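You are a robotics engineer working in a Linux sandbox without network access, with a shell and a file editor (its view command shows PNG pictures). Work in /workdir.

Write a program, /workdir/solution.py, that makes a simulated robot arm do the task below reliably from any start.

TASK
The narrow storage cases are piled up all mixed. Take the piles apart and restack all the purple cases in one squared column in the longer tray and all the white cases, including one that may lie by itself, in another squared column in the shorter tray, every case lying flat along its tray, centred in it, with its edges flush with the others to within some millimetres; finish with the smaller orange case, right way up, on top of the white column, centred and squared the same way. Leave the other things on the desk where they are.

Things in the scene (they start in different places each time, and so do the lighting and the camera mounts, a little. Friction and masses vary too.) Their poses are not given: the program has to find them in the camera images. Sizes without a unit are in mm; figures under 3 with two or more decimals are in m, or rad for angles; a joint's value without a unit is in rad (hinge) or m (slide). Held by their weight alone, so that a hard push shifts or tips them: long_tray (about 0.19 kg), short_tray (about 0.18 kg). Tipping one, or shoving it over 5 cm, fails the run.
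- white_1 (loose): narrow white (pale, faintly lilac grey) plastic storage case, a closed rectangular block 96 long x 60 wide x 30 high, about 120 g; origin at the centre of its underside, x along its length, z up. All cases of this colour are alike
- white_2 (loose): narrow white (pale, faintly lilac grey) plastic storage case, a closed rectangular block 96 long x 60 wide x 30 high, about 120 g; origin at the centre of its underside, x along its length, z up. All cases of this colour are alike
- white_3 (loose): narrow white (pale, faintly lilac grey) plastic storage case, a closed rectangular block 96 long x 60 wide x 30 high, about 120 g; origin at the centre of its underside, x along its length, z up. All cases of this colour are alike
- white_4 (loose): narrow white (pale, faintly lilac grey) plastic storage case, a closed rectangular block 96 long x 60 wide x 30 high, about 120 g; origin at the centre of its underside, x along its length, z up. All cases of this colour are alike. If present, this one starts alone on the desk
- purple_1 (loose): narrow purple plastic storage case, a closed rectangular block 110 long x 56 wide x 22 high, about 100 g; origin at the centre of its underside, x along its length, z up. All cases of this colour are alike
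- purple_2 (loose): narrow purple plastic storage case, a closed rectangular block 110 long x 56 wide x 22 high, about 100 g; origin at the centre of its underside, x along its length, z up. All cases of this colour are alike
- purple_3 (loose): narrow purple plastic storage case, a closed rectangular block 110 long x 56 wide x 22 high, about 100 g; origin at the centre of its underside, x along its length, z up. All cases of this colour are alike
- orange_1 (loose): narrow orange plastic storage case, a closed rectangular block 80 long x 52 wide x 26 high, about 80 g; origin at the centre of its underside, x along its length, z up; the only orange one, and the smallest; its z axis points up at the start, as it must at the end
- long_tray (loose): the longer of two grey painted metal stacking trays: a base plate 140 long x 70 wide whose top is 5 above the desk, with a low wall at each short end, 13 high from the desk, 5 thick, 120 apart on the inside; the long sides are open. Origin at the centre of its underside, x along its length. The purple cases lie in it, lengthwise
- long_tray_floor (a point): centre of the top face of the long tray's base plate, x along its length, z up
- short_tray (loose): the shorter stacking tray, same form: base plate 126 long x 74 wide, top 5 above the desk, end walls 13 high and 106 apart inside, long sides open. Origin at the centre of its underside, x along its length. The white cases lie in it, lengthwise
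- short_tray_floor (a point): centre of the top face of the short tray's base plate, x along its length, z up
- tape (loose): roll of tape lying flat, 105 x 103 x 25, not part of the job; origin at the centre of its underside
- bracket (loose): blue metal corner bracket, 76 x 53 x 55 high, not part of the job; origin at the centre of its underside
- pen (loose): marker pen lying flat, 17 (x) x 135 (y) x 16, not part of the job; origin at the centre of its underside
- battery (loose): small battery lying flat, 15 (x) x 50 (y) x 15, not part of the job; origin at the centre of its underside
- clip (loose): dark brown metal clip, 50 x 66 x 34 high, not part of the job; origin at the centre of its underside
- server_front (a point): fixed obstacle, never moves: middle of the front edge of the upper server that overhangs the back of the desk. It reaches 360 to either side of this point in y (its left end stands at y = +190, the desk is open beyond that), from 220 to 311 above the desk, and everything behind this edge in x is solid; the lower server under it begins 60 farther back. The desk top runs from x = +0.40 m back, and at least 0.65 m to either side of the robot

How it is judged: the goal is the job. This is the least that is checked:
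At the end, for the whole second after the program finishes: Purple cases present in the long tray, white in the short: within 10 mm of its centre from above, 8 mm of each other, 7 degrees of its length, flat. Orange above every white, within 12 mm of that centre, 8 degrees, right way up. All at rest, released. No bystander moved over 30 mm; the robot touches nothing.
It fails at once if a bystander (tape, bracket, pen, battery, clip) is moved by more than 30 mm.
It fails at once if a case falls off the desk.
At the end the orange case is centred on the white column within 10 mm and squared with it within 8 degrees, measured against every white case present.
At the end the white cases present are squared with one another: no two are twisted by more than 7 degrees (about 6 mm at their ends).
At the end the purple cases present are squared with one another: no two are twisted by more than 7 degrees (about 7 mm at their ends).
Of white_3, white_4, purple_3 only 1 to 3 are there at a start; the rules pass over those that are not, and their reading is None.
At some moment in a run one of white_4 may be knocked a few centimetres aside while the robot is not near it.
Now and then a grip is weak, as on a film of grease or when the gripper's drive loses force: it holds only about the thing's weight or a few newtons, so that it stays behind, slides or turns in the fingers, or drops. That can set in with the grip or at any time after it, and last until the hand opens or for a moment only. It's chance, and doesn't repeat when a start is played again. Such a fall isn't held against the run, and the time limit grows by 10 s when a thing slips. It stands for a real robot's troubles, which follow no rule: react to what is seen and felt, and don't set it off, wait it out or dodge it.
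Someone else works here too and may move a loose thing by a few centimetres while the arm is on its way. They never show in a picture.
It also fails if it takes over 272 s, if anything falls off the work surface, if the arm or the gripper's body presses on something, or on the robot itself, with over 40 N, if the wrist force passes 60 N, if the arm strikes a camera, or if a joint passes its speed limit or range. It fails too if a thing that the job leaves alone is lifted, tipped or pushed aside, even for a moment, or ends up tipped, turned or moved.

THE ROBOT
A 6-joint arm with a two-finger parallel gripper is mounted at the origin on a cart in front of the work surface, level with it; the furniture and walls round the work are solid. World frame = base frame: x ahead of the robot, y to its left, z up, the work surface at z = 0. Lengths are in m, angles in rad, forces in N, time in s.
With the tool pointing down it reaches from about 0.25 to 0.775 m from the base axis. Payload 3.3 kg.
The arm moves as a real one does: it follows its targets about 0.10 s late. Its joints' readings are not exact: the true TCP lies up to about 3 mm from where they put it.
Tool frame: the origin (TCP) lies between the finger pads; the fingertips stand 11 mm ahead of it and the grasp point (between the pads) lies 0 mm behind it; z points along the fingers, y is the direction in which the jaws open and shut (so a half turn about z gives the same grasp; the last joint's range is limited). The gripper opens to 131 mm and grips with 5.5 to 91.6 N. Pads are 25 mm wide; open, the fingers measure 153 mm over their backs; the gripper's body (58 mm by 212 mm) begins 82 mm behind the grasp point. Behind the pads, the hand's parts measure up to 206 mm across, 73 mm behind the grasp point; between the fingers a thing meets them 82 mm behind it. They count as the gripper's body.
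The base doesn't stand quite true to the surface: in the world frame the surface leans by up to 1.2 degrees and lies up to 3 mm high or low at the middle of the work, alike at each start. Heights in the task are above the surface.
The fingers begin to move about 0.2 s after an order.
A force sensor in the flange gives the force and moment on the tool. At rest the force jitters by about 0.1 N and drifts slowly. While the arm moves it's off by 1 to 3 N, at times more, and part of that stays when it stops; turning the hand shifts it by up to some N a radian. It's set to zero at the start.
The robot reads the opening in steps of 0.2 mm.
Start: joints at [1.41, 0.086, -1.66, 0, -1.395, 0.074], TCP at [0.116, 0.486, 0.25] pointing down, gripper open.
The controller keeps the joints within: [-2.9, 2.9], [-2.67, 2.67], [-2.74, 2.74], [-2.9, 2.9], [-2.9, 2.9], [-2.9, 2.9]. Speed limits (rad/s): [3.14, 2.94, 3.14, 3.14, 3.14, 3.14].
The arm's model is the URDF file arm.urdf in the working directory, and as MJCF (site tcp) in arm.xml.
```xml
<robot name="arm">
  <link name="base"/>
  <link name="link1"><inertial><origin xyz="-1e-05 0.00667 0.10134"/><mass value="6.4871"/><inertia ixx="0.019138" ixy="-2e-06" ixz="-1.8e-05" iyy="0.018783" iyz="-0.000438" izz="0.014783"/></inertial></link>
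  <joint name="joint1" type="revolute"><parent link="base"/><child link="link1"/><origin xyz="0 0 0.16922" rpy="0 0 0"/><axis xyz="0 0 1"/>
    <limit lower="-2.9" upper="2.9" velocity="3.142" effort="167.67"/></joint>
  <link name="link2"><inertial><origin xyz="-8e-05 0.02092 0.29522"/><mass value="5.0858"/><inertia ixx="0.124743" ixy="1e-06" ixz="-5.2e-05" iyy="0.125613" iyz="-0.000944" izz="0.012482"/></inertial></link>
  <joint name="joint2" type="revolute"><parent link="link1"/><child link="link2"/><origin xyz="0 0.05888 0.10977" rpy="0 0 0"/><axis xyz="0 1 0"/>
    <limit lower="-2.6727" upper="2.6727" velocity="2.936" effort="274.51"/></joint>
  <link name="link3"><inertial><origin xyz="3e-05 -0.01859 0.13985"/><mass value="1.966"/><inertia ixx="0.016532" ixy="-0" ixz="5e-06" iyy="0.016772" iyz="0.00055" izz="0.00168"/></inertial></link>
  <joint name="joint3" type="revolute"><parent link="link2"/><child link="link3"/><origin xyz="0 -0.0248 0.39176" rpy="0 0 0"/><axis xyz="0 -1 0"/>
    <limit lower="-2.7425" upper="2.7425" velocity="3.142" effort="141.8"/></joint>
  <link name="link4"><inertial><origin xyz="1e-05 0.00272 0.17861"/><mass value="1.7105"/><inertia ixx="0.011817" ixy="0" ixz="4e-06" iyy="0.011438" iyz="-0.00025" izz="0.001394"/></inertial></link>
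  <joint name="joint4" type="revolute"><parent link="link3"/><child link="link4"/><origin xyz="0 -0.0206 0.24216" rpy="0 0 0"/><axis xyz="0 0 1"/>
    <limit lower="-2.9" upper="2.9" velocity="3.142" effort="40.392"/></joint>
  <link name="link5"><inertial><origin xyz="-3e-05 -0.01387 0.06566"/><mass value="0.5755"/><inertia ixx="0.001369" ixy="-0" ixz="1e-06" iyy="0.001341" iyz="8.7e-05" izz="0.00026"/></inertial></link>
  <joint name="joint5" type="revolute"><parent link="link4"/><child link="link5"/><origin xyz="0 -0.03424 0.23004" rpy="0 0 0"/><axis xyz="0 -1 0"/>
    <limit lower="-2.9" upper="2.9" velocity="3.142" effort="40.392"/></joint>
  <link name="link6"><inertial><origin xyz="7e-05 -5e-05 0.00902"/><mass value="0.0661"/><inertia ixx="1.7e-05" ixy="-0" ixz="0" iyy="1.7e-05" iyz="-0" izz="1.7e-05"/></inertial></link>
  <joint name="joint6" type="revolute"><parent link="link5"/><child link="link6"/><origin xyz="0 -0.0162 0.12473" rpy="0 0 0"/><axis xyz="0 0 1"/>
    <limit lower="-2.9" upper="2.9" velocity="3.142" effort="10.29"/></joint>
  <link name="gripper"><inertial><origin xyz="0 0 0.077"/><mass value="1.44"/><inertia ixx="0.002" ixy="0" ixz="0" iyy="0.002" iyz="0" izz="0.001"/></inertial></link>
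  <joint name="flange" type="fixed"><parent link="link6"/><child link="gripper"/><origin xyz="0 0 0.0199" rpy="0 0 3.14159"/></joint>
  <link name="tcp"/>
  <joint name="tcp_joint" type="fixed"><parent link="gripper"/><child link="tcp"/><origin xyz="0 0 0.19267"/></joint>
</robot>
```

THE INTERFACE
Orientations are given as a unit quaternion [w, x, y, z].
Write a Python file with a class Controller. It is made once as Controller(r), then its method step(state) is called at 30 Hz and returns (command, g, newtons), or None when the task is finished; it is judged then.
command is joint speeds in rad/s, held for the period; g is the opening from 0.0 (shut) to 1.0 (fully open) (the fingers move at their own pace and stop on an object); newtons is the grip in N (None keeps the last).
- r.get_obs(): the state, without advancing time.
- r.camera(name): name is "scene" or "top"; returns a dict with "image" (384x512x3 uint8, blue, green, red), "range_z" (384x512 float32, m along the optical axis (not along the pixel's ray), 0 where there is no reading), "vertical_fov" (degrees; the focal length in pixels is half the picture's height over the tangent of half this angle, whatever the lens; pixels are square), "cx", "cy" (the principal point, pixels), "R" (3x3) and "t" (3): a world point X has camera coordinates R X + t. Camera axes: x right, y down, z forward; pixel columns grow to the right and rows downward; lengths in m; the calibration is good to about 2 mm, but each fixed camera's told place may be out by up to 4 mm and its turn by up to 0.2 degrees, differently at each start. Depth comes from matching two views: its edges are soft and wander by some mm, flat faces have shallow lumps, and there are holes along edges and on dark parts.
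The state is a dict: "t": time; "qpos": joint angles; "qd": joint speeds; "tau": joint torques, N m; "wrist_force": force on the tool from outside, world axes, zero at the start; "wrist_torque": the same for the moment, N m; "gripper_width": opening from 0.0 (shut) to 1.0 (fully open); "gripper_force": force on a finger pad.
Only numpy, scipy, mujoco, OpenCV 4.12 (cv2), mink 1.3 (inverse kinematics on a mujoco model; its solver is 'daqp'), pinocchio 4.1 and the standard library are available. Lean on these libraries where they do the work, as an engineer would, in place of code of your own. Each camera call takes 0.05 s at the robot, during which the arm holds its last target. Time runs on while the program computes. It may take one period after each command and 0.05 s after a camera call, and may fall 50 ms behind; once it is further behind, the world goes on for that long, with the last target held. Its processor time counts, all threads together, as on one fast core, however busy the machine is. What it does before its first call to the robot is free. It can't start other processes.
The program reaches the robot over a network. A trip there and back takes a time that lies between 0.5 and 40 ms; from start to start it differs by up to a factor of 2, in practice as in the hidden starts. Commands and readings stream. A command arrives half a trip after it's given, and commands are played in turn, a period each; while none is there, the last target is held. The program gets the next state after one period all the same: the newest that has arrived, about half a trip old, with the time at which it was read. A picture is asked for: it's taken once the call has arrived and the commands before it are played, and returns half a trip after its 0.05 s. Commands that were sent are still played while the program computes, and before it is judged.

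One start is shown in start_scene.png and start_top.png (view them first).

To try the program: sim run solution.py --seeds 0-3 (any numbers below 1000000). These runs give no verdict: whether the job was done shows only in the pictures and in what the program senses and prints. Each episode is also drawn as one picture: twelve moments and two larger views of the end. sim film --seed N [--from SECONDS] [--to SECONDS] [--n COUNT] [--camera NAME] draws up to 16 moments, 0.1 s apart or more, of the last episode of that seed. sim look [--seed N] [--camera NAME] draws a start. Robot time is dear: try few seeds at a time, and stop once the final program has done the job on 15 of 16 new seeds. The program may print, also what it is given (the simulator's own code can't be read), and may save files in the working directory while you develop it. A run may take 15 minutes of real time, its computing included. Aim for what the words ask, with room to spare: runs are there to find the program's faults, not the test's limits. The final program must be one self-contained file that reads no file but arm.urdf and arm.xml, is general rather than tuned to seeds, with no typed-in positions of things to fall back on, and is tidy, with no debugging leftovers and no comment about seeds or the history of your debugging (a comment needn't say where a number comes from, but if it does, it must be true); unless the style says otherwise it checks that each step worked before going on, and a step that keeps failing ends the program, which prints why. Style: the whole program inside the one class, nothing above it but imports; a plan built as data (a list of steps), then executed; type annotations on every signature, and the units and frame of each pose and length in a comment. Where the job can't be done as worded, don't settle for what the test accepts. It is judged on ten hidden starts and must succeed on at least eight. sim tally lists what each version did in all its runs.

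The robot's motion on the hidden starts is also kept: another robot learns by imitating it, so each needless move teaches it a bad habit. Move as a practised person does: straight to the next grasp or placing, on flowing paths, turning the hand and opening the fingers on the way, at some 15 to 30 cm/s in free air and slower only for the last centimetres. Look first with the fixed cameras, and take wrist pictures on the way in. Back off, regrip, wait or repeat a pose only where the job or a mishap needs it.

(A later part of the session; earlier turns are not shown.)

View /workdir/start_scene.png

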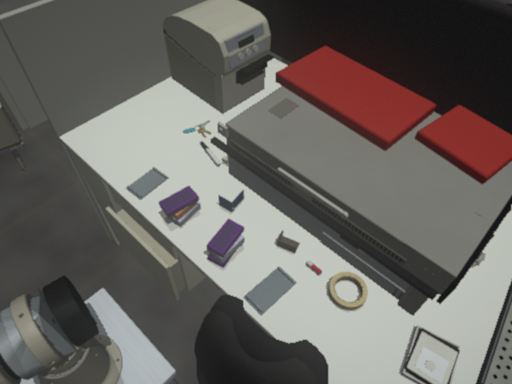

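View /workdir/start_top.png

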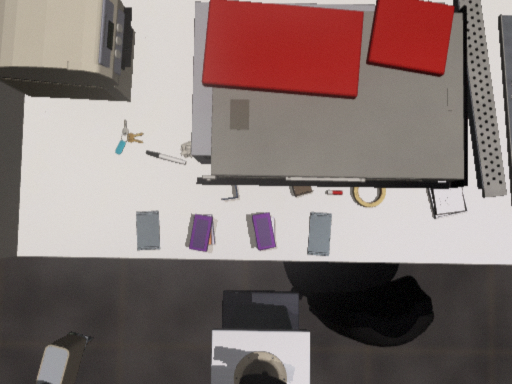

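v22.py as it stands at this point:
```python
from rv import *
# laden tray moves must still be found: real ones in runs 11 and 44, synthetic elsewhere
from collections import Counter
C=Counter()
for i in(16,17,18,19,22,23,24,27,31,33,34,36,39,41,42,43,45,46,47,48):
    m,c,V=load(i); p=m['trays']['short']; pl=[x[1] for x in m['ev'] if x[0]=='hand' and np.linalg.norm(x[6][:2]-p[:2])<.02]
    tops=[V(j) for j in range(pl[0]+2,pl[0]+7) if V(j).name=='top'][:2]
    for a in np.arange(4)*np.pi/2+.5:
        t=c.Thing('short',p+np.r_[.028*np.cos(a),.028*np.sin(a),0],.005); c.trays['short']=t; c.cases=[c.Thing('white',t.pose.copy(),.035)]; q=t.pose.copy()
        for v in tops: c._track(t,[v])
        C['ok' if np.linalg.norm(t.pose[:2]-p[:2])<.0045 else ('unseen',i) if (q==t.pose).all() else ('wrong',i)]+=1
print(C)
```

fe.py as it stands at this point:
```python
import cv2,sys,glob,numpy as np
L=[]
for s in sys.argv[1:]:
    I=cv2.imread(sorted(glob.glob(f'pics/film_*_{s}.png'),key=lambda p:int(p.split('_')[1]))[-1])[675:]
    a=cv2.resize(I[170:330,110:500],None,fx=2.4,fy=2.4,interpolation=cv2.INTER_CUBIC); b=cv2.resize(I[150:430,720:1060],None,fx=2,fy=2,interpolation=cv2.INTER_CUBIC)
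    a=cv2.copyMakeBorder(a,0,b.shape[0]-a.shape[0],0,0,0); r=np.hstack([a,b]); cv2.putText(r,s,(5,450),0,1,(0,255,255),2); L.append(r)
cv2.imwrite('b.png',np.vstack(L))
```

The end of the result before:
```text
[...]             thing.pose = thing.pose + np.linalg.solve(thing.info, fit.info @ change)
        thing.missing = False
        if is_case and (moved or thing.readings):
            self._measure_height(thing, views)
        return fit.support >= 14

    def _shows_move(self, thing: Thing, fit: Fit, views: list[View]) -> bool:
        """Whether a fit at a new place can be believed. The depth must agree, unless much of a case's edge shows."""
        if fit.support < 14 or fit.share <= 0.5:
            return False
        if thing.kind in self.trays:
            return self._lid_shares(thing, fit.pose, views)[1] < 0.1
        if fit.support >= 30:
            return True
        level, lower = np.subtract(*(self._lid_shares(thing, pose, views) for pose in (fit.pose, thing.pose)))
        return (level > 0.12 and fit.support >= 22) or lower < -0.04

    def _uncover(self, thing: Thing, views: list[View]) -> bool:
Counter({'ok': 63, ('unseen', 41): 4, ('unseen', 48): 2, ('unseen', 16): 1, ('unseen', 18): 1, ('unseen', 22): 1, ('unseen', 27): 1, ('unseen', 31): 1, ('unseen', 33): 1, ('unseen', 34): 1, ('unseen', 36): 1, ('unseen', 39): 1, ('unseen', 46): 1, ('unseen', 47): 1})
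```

```bash
cd /workdir && cat >> v22.py <<'E'
for i in(16,18,22,27,31,41,48):
    m,c,V=load(i); p=m['trays']['short']; pl=[x[1] for x in m['ev'] if x[0]=='hand' and np.linalg.norm(x[6][:2]-p[:2])<.02]
    tops=[V(j) for j in range(pl[0]+2,pl[0]+7) if V(j).name=='top'][:1]
    for a in np.arange(4)*np.pi/2+.5:
        t=c.Thing('short',p+np.r_[.028*np.cos(a),.028*np.sin(a),0],.005)
        n=c._fit(t,t.pose,tops,False); f=c._search(t,tops,.064,0.)
        print(i,round(a,1),n.hidden,n.pose is not None,n.support,round(n.share,2),'|',None if f.pose is None else (f.pose-p)*U,f.support,round(f.share,2))
E
python v22.py | tail -28
```

```text
16 0.5 False False 1.0 0.0 | [0.2 1.1 0. ] 30.0 0.88
16 2.1 False False 3.0 0.0 | [ 0.2  1.2 -0. ] 30.0 0.88
16 3.6 True False 0.0 0.0 | [ 0.1  1.2 -0. ] 29.0 0.87
16 5.2 False False 1.0 0.0 | [ 0.1  1.1 -0. ] 29.0 0.87
18 0.5 False False 1.0 0.0 | [-0.2 -0.3 -0. ] 30.0 1.0
18 2.1 False False 1.0 0.0 | [-0.2 -0.3 -0. ] 30.0 1.0
18 3.6 True False 0.0 0.0 | [-0.2 -0.2 -0. ] 30.0 1.0
18 5.2 False False 2.0 0.0 | [-0.3 -0.4 -0. ] 31.0 1.0
22 0.5 False False 2.0 0.0 | [ 0.7  0.5 -0. ] 36.0 0.95
22 2.1 False False 3.0 0.0 | [ 0.6  0.6 -0. ] 35.0 0.95
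22 3.6 True False 0.0 0.0 | [ 0.6  0.7 -0. ] 34.0 0.9
22 5.2 False False 1.0 0.0 | [ 0.7  0.7 -0. ] 34.0 0.9
27 0.5 False False 0.0 0.0 | [0.3 1.2 0. ] 29.0 0.87
27 2.1 False False 2.0 0.0 | [0.2 1.2 0. ] 28.0 0.8
27 3.6 True False 0.0 0.0 | [0.1 1.2 0. ] 29.0 0.87
27 5.2 False False 2.0 0.0 | [0.1 1.2 0. ] 28.0 0.8
31 0.5 False False 3.0 0.0 | [ 1.4 -0.4 -0. ] 31.0 1.0
31 2.1 False False 0.0 0.0 | [ 1.3 -0.4 -0. ] 31.0 1.0
31 3.6 True False 0.0 0.0 | [ 1.2 -0.3 -0. ] 31.0 1.0
31 5.2 False False 1.0 0.0 | [ 1.2 -0.6  0. ] 26.0 0.86
41 0.5 False False 1.0 0.0 | None 11.0 0.0
41 2.1 False False 1.0 0.0 | None 11.0 0.0
41 3.6 False False 11.0 0.0 | None 11.0 0.0
41 5.2 False False 11.0 0.0 | None 11.0 0.0
48 0.5 False False 1.0 0.0 | None 11.0 0.0
48 2.1 False False 1.0 0.0 | None 11.0 0.0
48 3.6 True False 0.0 0.0 | None 11.0 0.0
48 5.2 False False 0.0 0.0 | None 11.0 0.0
```

```bash
cd /workdir && awk 'length>120{print FNR": "length}' solution.py; md5sum solution.py; sim run solution.py --seeds 400-403 | grep -v drawn;  sim run solution.py --seeds 404-407 | grep -v drawn
```

```text
9b7c718d761c4f79d3d70d644a8505c3  solution.py
seed 400: ran (72.28 s, 0.33 s of it while the program computed)
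  peaks (forces smoothed over 0.04 s; joint_speed as a share of its limit): {'wrist_N': 22.4, 'joint_speed': 0.29}; upsets: ['white_4 knocked at 28.1 s']
  printed:
    15.5 s: a case is not where it was
    20.8 s: the purple case slipped and stayed behind
    23.5 s: the purple case slipped and stayed behind
    29.5 s: the short tray is not ready any more
    Column with purple on top: 71 mm high, 0.3 mm and 0.2 degrees off its tray
    Column with orange on top: 121 mm high, 0.8 mm and 0.2 degrees off its tray
seed 401: ran (49.17 s, 0.34 s of it while the program computed)
  peaks (forces smoothed over 0.04 s; joint_speed as a share of its limit): {'wrist_N': 20.26, 'joint_speed': 0.41}; upsets: ['short_tray was moved 19 mm at 2.7 s']
  printed:
    Column with purple on top: 49 mm high, 0.7 mm and 0.0 degrees off its tray
    Column with orange on top: 121 mm high, 0.4 mm and 0.3 degrees off its tray
seed 402: ran (67.33 s, 0.31 s of it while the program computed)
  peaks (forces smoothed over 0.04 s; joint_speed as a share of its limit): {'wrist_N': 19.91, 'joint_speed': 0.26}; upsets: ['short_tray was moved 20 mm at 8.1 s']
  printed:
    4.8 s: the white case slipped and stayed behind
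    37.0 s: the purple case fell out of the hand
    Column with purple on top: 71 mm high, 1.0 mm and 0.1 degrees off its tray
    Column with orange on top: 151 mm high, 1.5 mm and 0.3 degrees off its tray
seed 403: ran (83.66 s, 0.33 s of it while the program computed)
  peaks (forces smoothed over 0.04 s; joint_speed as a share of its limit): {'wrist_N': 23.85, 'joint_speed': 0.35}; upsets: ['short_tray was moved 28 mm at 6.1 s', 'white_4 knocked at 21.1 s']
  printed:
    72.7 s: the orange case fell out of the hand
    Column with purple on top: 71 mm high, 0.3 mm and 0.0 degrees off its tray
    Column with orange on top: 151 mm high, 1.0 mm and 0.0 degrees off its tray
4 run
seed 404: ran (58.71 s, 0.3 s of it while the program computed)
  peaks (forces smoothed over 0.04 s; joint_speed as a share of its limit): {'wrist_N': 20.84, 'joint_speed': 0.28}; upsets: ['short_tray was moved 27 mm at 2.3 s', 'white_4 knocked at 40.4 s']
  printed:
    22.7 s: the white case slipped and stayed behind
    Column with purple on top: 71 mm high, 1.0 mm and 0.1 degrees off its tray
    Column with orange on top: 151 mm high, 0.7 mm and 0.1 degrees off its tray
seed 405: ran (55.82 s, 0.28 s of it while the program computed)
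  peaks (forces smoothed over 0.04 s; joint_speed as a share of its limit): {'wrist_N': 22.77, 'joint_speed': 0.37}; upsets: ['white_4 knocked at 41.4 s']
  printed:
    Column with purple on top: 49 mm high, 2.5 mm and 0.1 degrees off its tray
    Column with orange on top: 151 mm high, 1.3 mm and 0.3 degrees off its tray
seed 406: ran (59.94 s, 0.26 s of it while the program computed)
  peaks (forces smoothed over 0.04 s; joint_speed as a share of its limit): {'wrist_N': 22.3, 'joint_speed': 0.26}
  printed:
    17.0 s: the purple case slipped and stayed behind
    Column with purple on top: 71 mm high, 0.9 mm and 0.1 degrees off its tray
    Column with orange on top: 121 mm high, 2.2 mm and 0.0 degrees off its tray
seed 407: ran (53.13 s, 0.28 s of it while the program computed)
  peaks (forces smoothed over 0.04 s; joint_speed as a share of its limit): {'wrist_N': 18.62, 'joint_speed': 0.27}
  printed:
    18.2 s: the purple case slipped and stayed behind
    Column with purple on top: 71 mm high, 2.1 mm and 0.2 degrees off its tray
    Column with orange on top: 91 mm high, 0.1 mm and 0.6 degrees off its tray
4 run
```

```bash
cd /workdir && sim run solution.py --seeds 408-411 | grep -v drawn;  sim run solution.py --seeds 412-415 | grep -v drawn
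```

```text
seed 408: ran (74.83 s, 0.3 s of it while the program computed)
  peaks (forces smoothed over 0.04 s; joint_speed as a share of its limit): {'wrist_N': 20.44, 'joint_speed': 0.23}; upsets: ['short_tray was moved 26 mm at 1.6 s', 'white_4 knocked at 39.6 s']
  printed:
    40.8 s: the place for the white case has changed
    Column with purple on top: 49 mm high, 0.8 mm and 0.0 degrees off its tray
    Column with orange on top: 121 mm high, 1.1 mm and 0.7 degrees off its tray
seed 409: ran (64.39 s, 0.28 s of it while the program computed)
  peaks (forces smoothed over 0.04 s; joint_speed as a share of its limit): {'wrist_N': 18.37, 'joint_speed': 0.25}
  printed:
    46.8 s: the white case fell out of the hand
    Column with purple on top: 71 mm high, 0.1 mm and 0.0 degrees off its tray
    Column with orange on top: 151 mm high, 1.1 mm and 0.0 degrees off its tray
seed 410: ran (53.96 s, 0.3 s of it while the program computed)
  peaks (forces smoothed over 0.04 s; joint_speed as a share of its limit): {'wrist_N': 19.74, 'joint_speed': 0.25}; upsets: ['white_4 knocked at 36.0 s']
  printed:
    Column with purple on top: 49 mm high, 1.0 mm and 0.3 degrees off its tray
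    Column with orange on top: 151 mm high, 1.6 mm and 0.2 degrees off its tray
seed 411: ran (55.64 s, 0.24 s of it while the program computed)
  peaks (forces smoothed over 0.04 s; joint_speed as a share of its limit): {'wrist_N': 23.08, 'joint_speed': 0.3}; upsets: ['short_tray was moved 29 mm at 3.2 s']
  printed:
    14.3 s: the place for the purple case has changed
    Column with purple on top: 49 mm high, 1.2 mm and 0.0 degrees off its tray
    Column with orange on top: 121 mm high, 1.3 mm and 0.1 degrees off its tray
4 run
seed 412: ran (73.83 s, 0.33 s of it while the program computed)
  peaks (forces smoothed over 0.04 s; joint_speed as a share of its limit): {'wrist_N': 21.37, 'joint_speed': 0.33}; upsets: ['white_4 knocked at 15.4 s']
  printed:
    16.1 s: the short tray is not ready any more
    Column with purple on top: 49 mm high, 0.3 mm and 0.4 degrees off its tray
    Column with orange on top: 151 mm high, 0.5 mm and 0.3 degrees off its tray
seed 413: ran (63.7 s, 0.29 s of it while the program computed)
  peaks (forces smoothed over 0.04 s; joint_speed as a share of its limit): {'wrist_N': 17.64, 'joint_speed': 0.34}; upsets: ['short_tray was moved 29 mm at 3.1 s']
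  printed:
    18.8 s: the purple case slipped and stayed behind
    27.6 s: the purple case slipped and stayed behind
    Column with purple on top: 71 mm high, 1.3 mm and 0.2 degrees off its tray
    Column with orange on top: 151 mm high, 2.3 mm and 0.3 degrees off its tray
seed 414: ran (75.18 s, 0.28 s of it while the program computed)
  peaks (forces smoothed over 0.04 s; joint_speed as a share of its limit): {'wrist_N': 20.92, 'joint_speed': 0.22}; upsets: ['white_4 knocked at 10.0 s']
  printed:
    10.1 s: the short tray is not ready any more
    Column with purple on top: 71 mm high, 0.6 mm and 0.0 degrees off its tray
    Column with orange on top: 151 mm high, 1.3 mm and 0.6 degrees off its tray
seed 415: ran (60.97 s, 0.28 s of it while the program computed)
  peaks (forces smoothed over 0.04 s; joint_speed as a share of its limit): {'wrist_N': 20.35, 'joint_speed': 0.31}; upsets: ['white_4 knocked at 40.3 s']
  printed:
    48.7 s: the white case slipped and stayed behind
    Column with purple on top: 71 mm high, 4.3 mm and 0.1 degrees off its tray
    Column with orange on top: 151 mm high, 0.9 mm and 0.4 degrees off its tray
4 run
```

```bash
cd /workdir && cat > chk.py <<'E'
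import subprocess,cv2,glob,sys,numpy as np,re
T={400:72.28,401:49.17,402:67.33,403:83.66,404:58.71,405:55.82,406:59.94,407:53.13,408:74.83,409:64.39,410:53.96,411:55.64,412:73.83,413:63.7,414:75.18,415:60.97}
L=[]
for s,t in T.items():
    o=subprocess.run(f'sim film --seed {s} --from {t-5.9:.1f} --to {t-0.1:.1f} --n 2 --camera top',shell=True,capture_output=True,text=True).stdout
    I=cv2.imread(re.search(r'/\S+png',o).group(0)); F=cv2.imread(sorted(glob.glob(f'pics/film_*_{s}.png'))[-1])[675:,600:]
    a=cv2.resize(I[215:315,115:485],None,fx=3,fy=3,interpolation=cv2.INTER_CUBIC)
    h=cv2.cvtColor(F,cv2.COLOR_BGR2HSV); m=((h[...,0]>8)&(h[...,0]<16)&(h[...,1]>120)&(h[...,2]>80)).astype(np.uint8); m[:150]=0
    m=cv2.morphologyEx(m,cv2.MORPH_OPEN,np.ones((5,5))); ys,xs=np.nonzero(m)
    b=cv2.resize(cv2.getRectSubPix(F,(76,76),(float(np.median(xs)),float(np.median(ys))+14)),(300,300),interpolation=cv2.INTER_CUBIC)
    c=cv2.resize(F[130:440,110:480],(358,300),interpolation=cv2.INTER_AREA)
    r=np.hstack([a,b,c]); cv2.putText(r,str(s),(5,290),0,1,(0,0,255),2); L.append(r)
for k in range(4): cv2.imwrite(f'c{k}.png',np.vstack(L[4*k:4*k+4]))
E
python chk.py; sim tally | tail -8
```

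View /workdir/c0.png

View /workdir/c1.png

View /workdir/c2.png

View /workdir/c3.png

```text
version 10, dev.py: 22 runs, on seeds 12,14-22,26-28,106,110-111,302,307; peak wrist force 29 N, highest fall 44 mm, largest shift of a thing to be left alone 1 mm
version 11, inj.py: 4 runs, on seeds 20,23-25; peak wrist force 54 N, highest fall 69 mm, largest shift of a thing to be left alone 0 mm
version 12, inj2.py: 4 runs, on seeds 14,18,22,25; peak wrist force 25 N, highest fall 50 mm, largest shift of a thing to be left alone 0 mm
version 13, solution.py: 12 runs, on seeds 100-111; peak wrist force 30 N, highest fall 1 mm, largest shift of a thing to be left alone 0 mm
version 14, dev2.py: 3 runs, on seeds 106,110-111; peak wrist force 30 N, highest fall 1 mm, largest shift of a thing to be left alone 0 mm
version 15, grab.py: 32 runs, on seeds 200-231; peak wrist force 0 N, highest fall 0 mm, largest shift of a thing to be left alone 0 mm
version 16, solution.py: 8 runs, on seeds 300-307; peak wrist force 51 N, highest fall 1 mm, largest shift of a thing to be left alone 0 mm
version 17, solution.py as it stands: 16 runs, on seeds 400-415; peak wrist force 24 N, highest fall 4 mm, largest shift of a thing to be left alone 0 mm
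```

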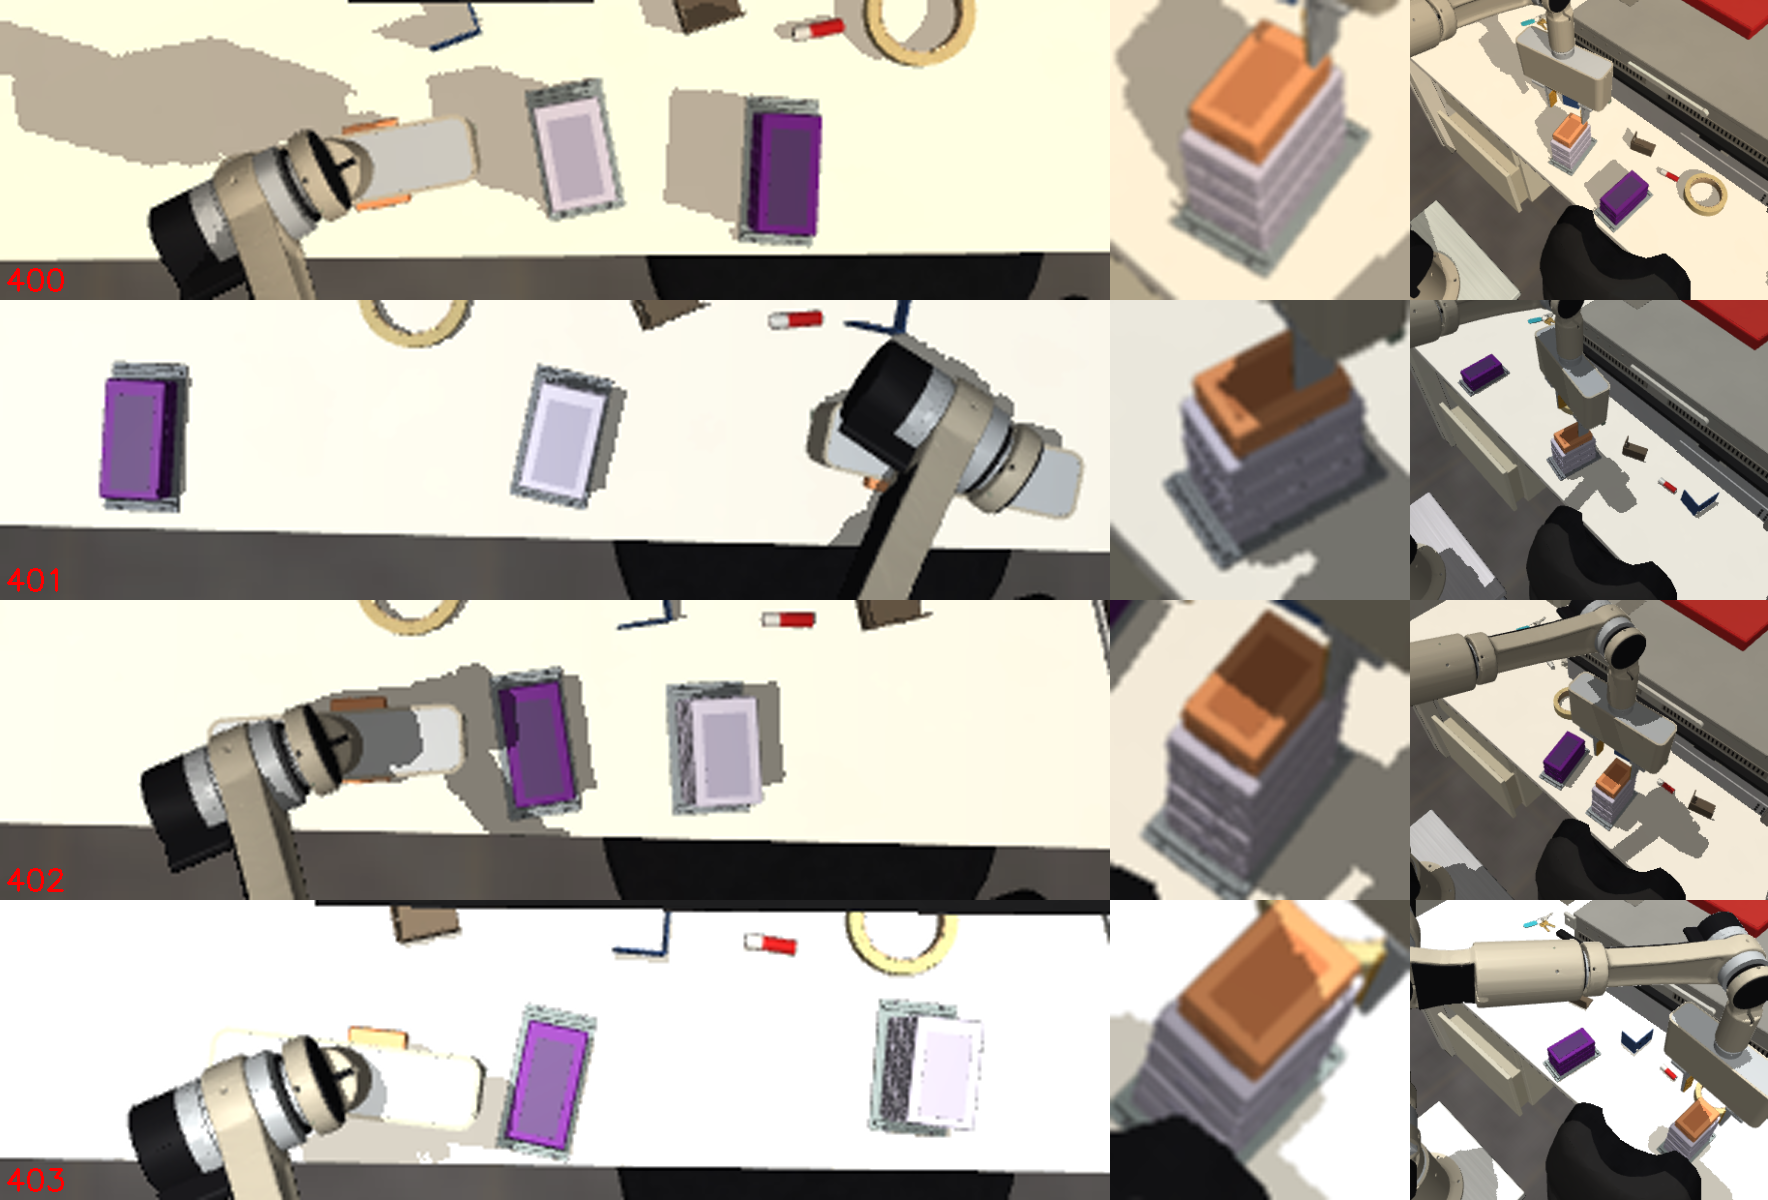

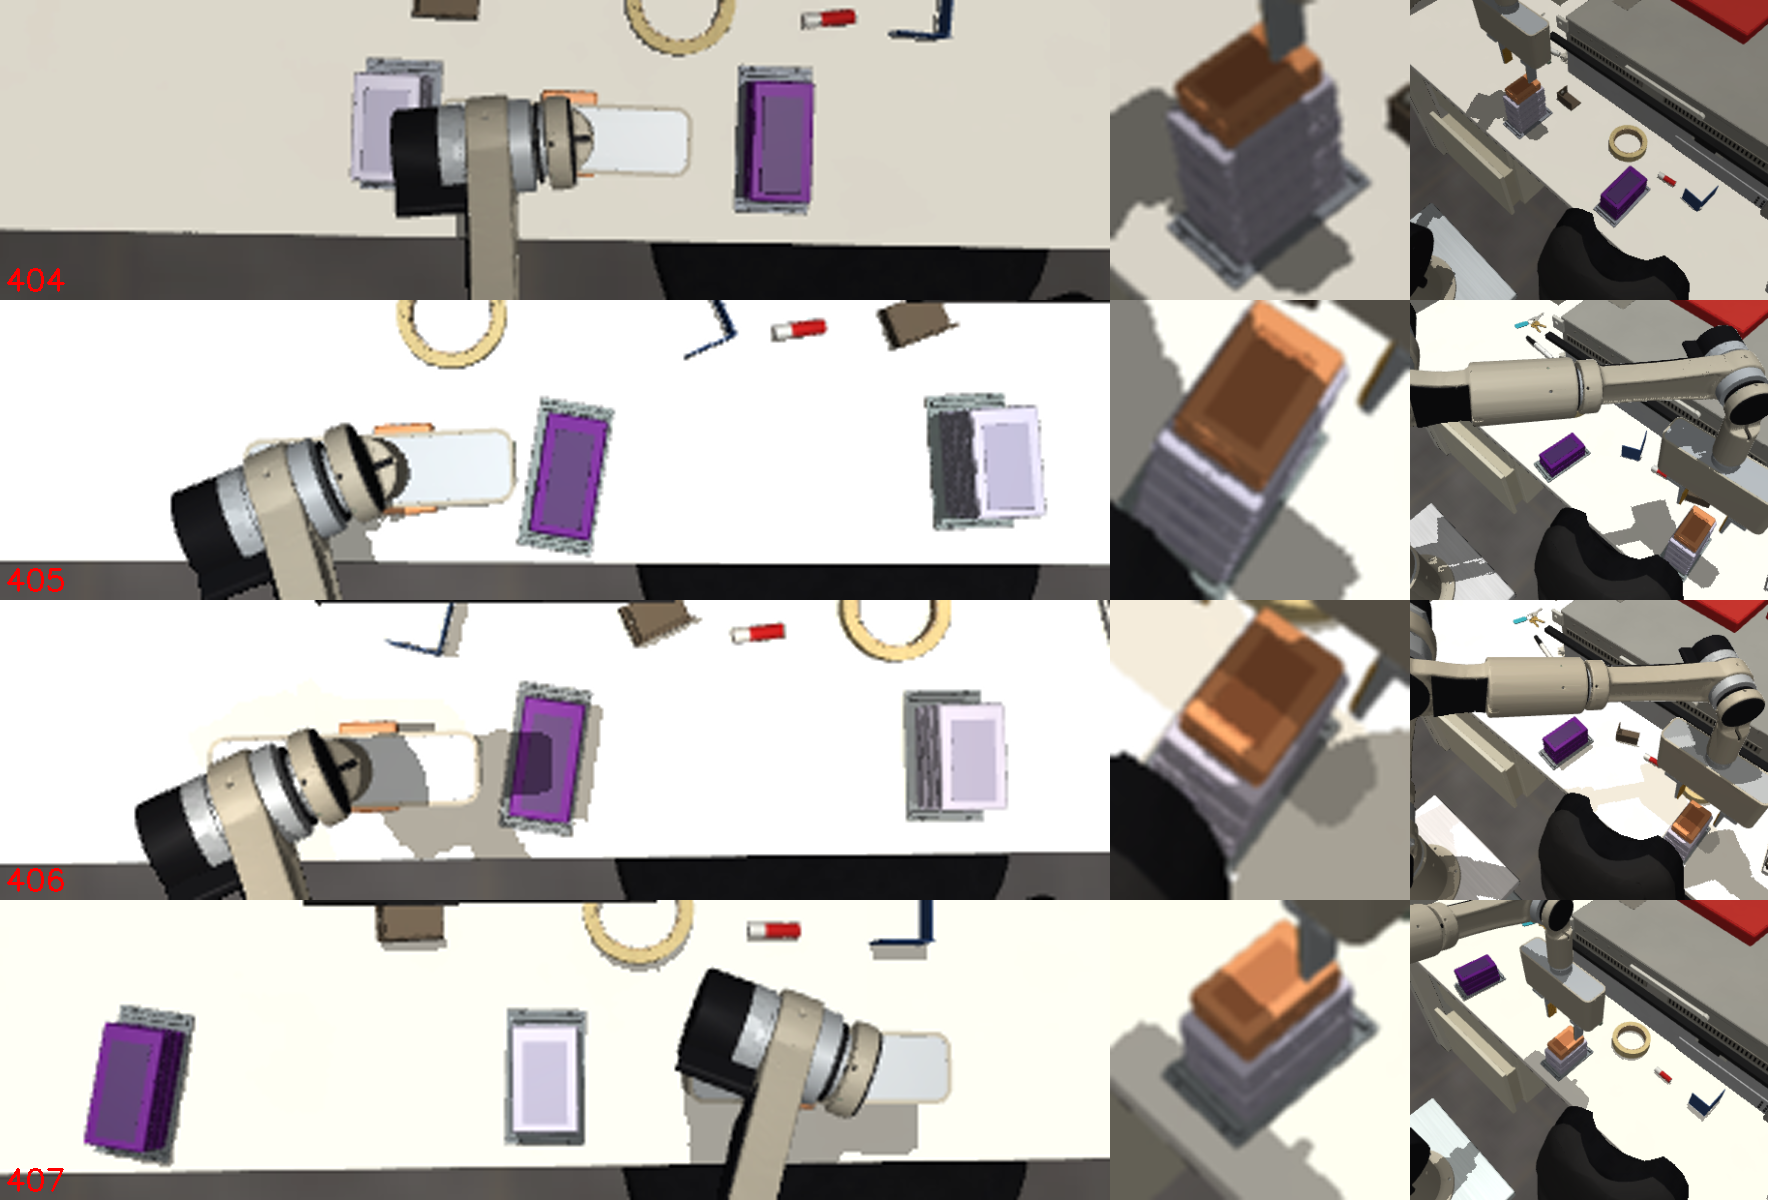

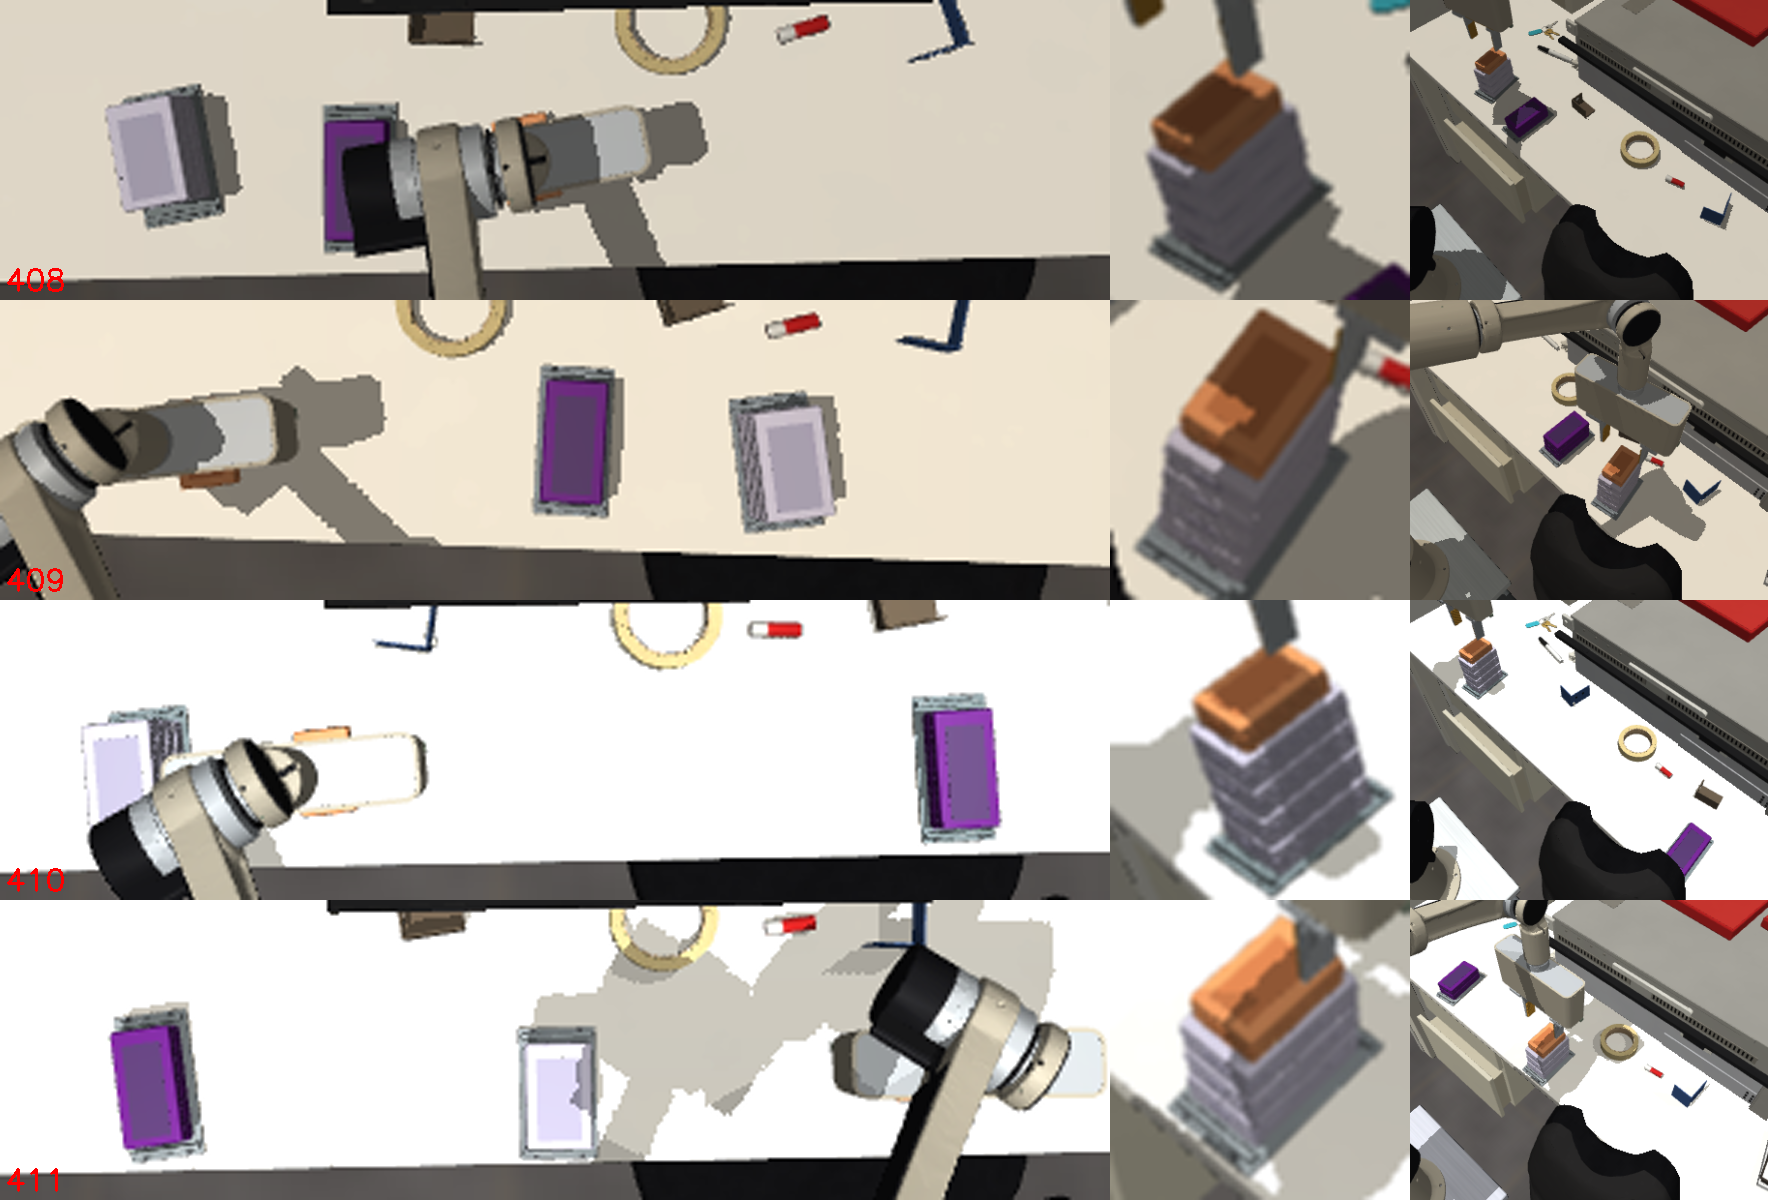

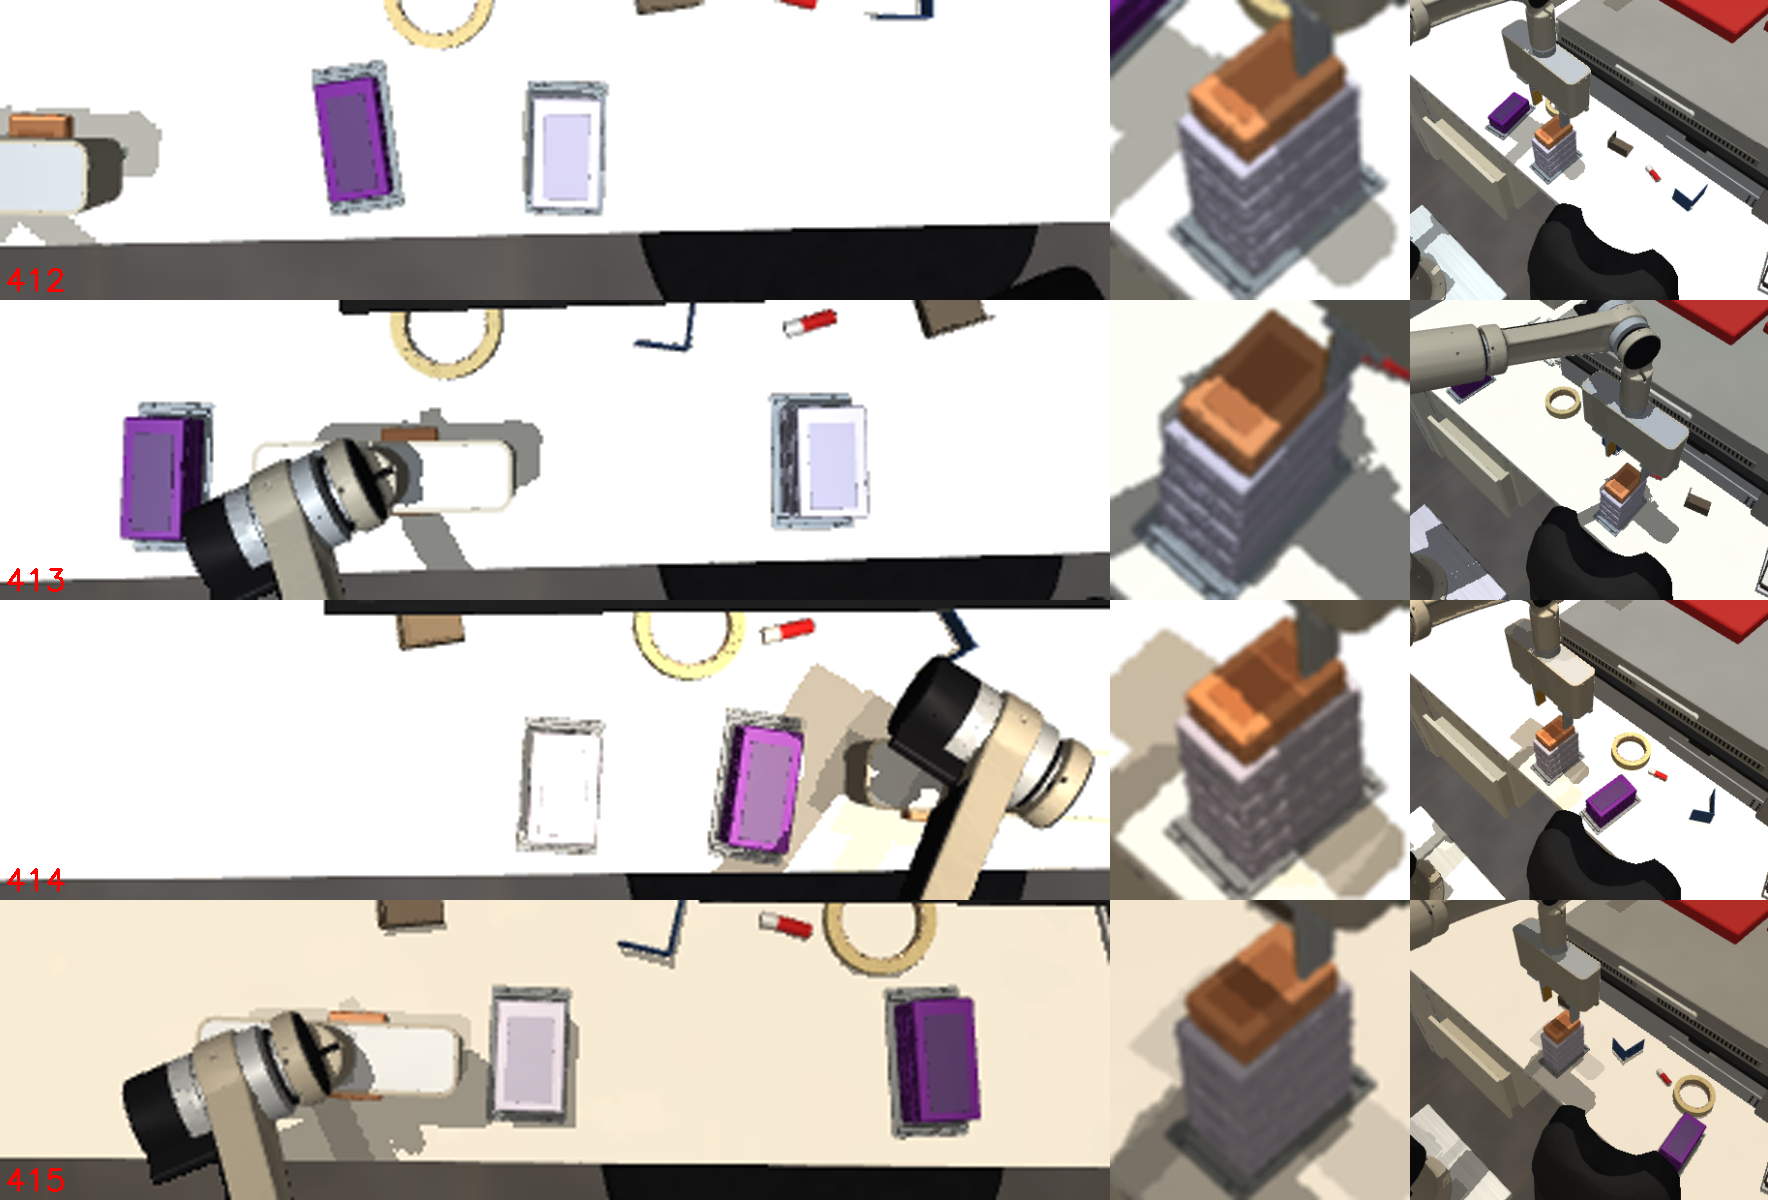

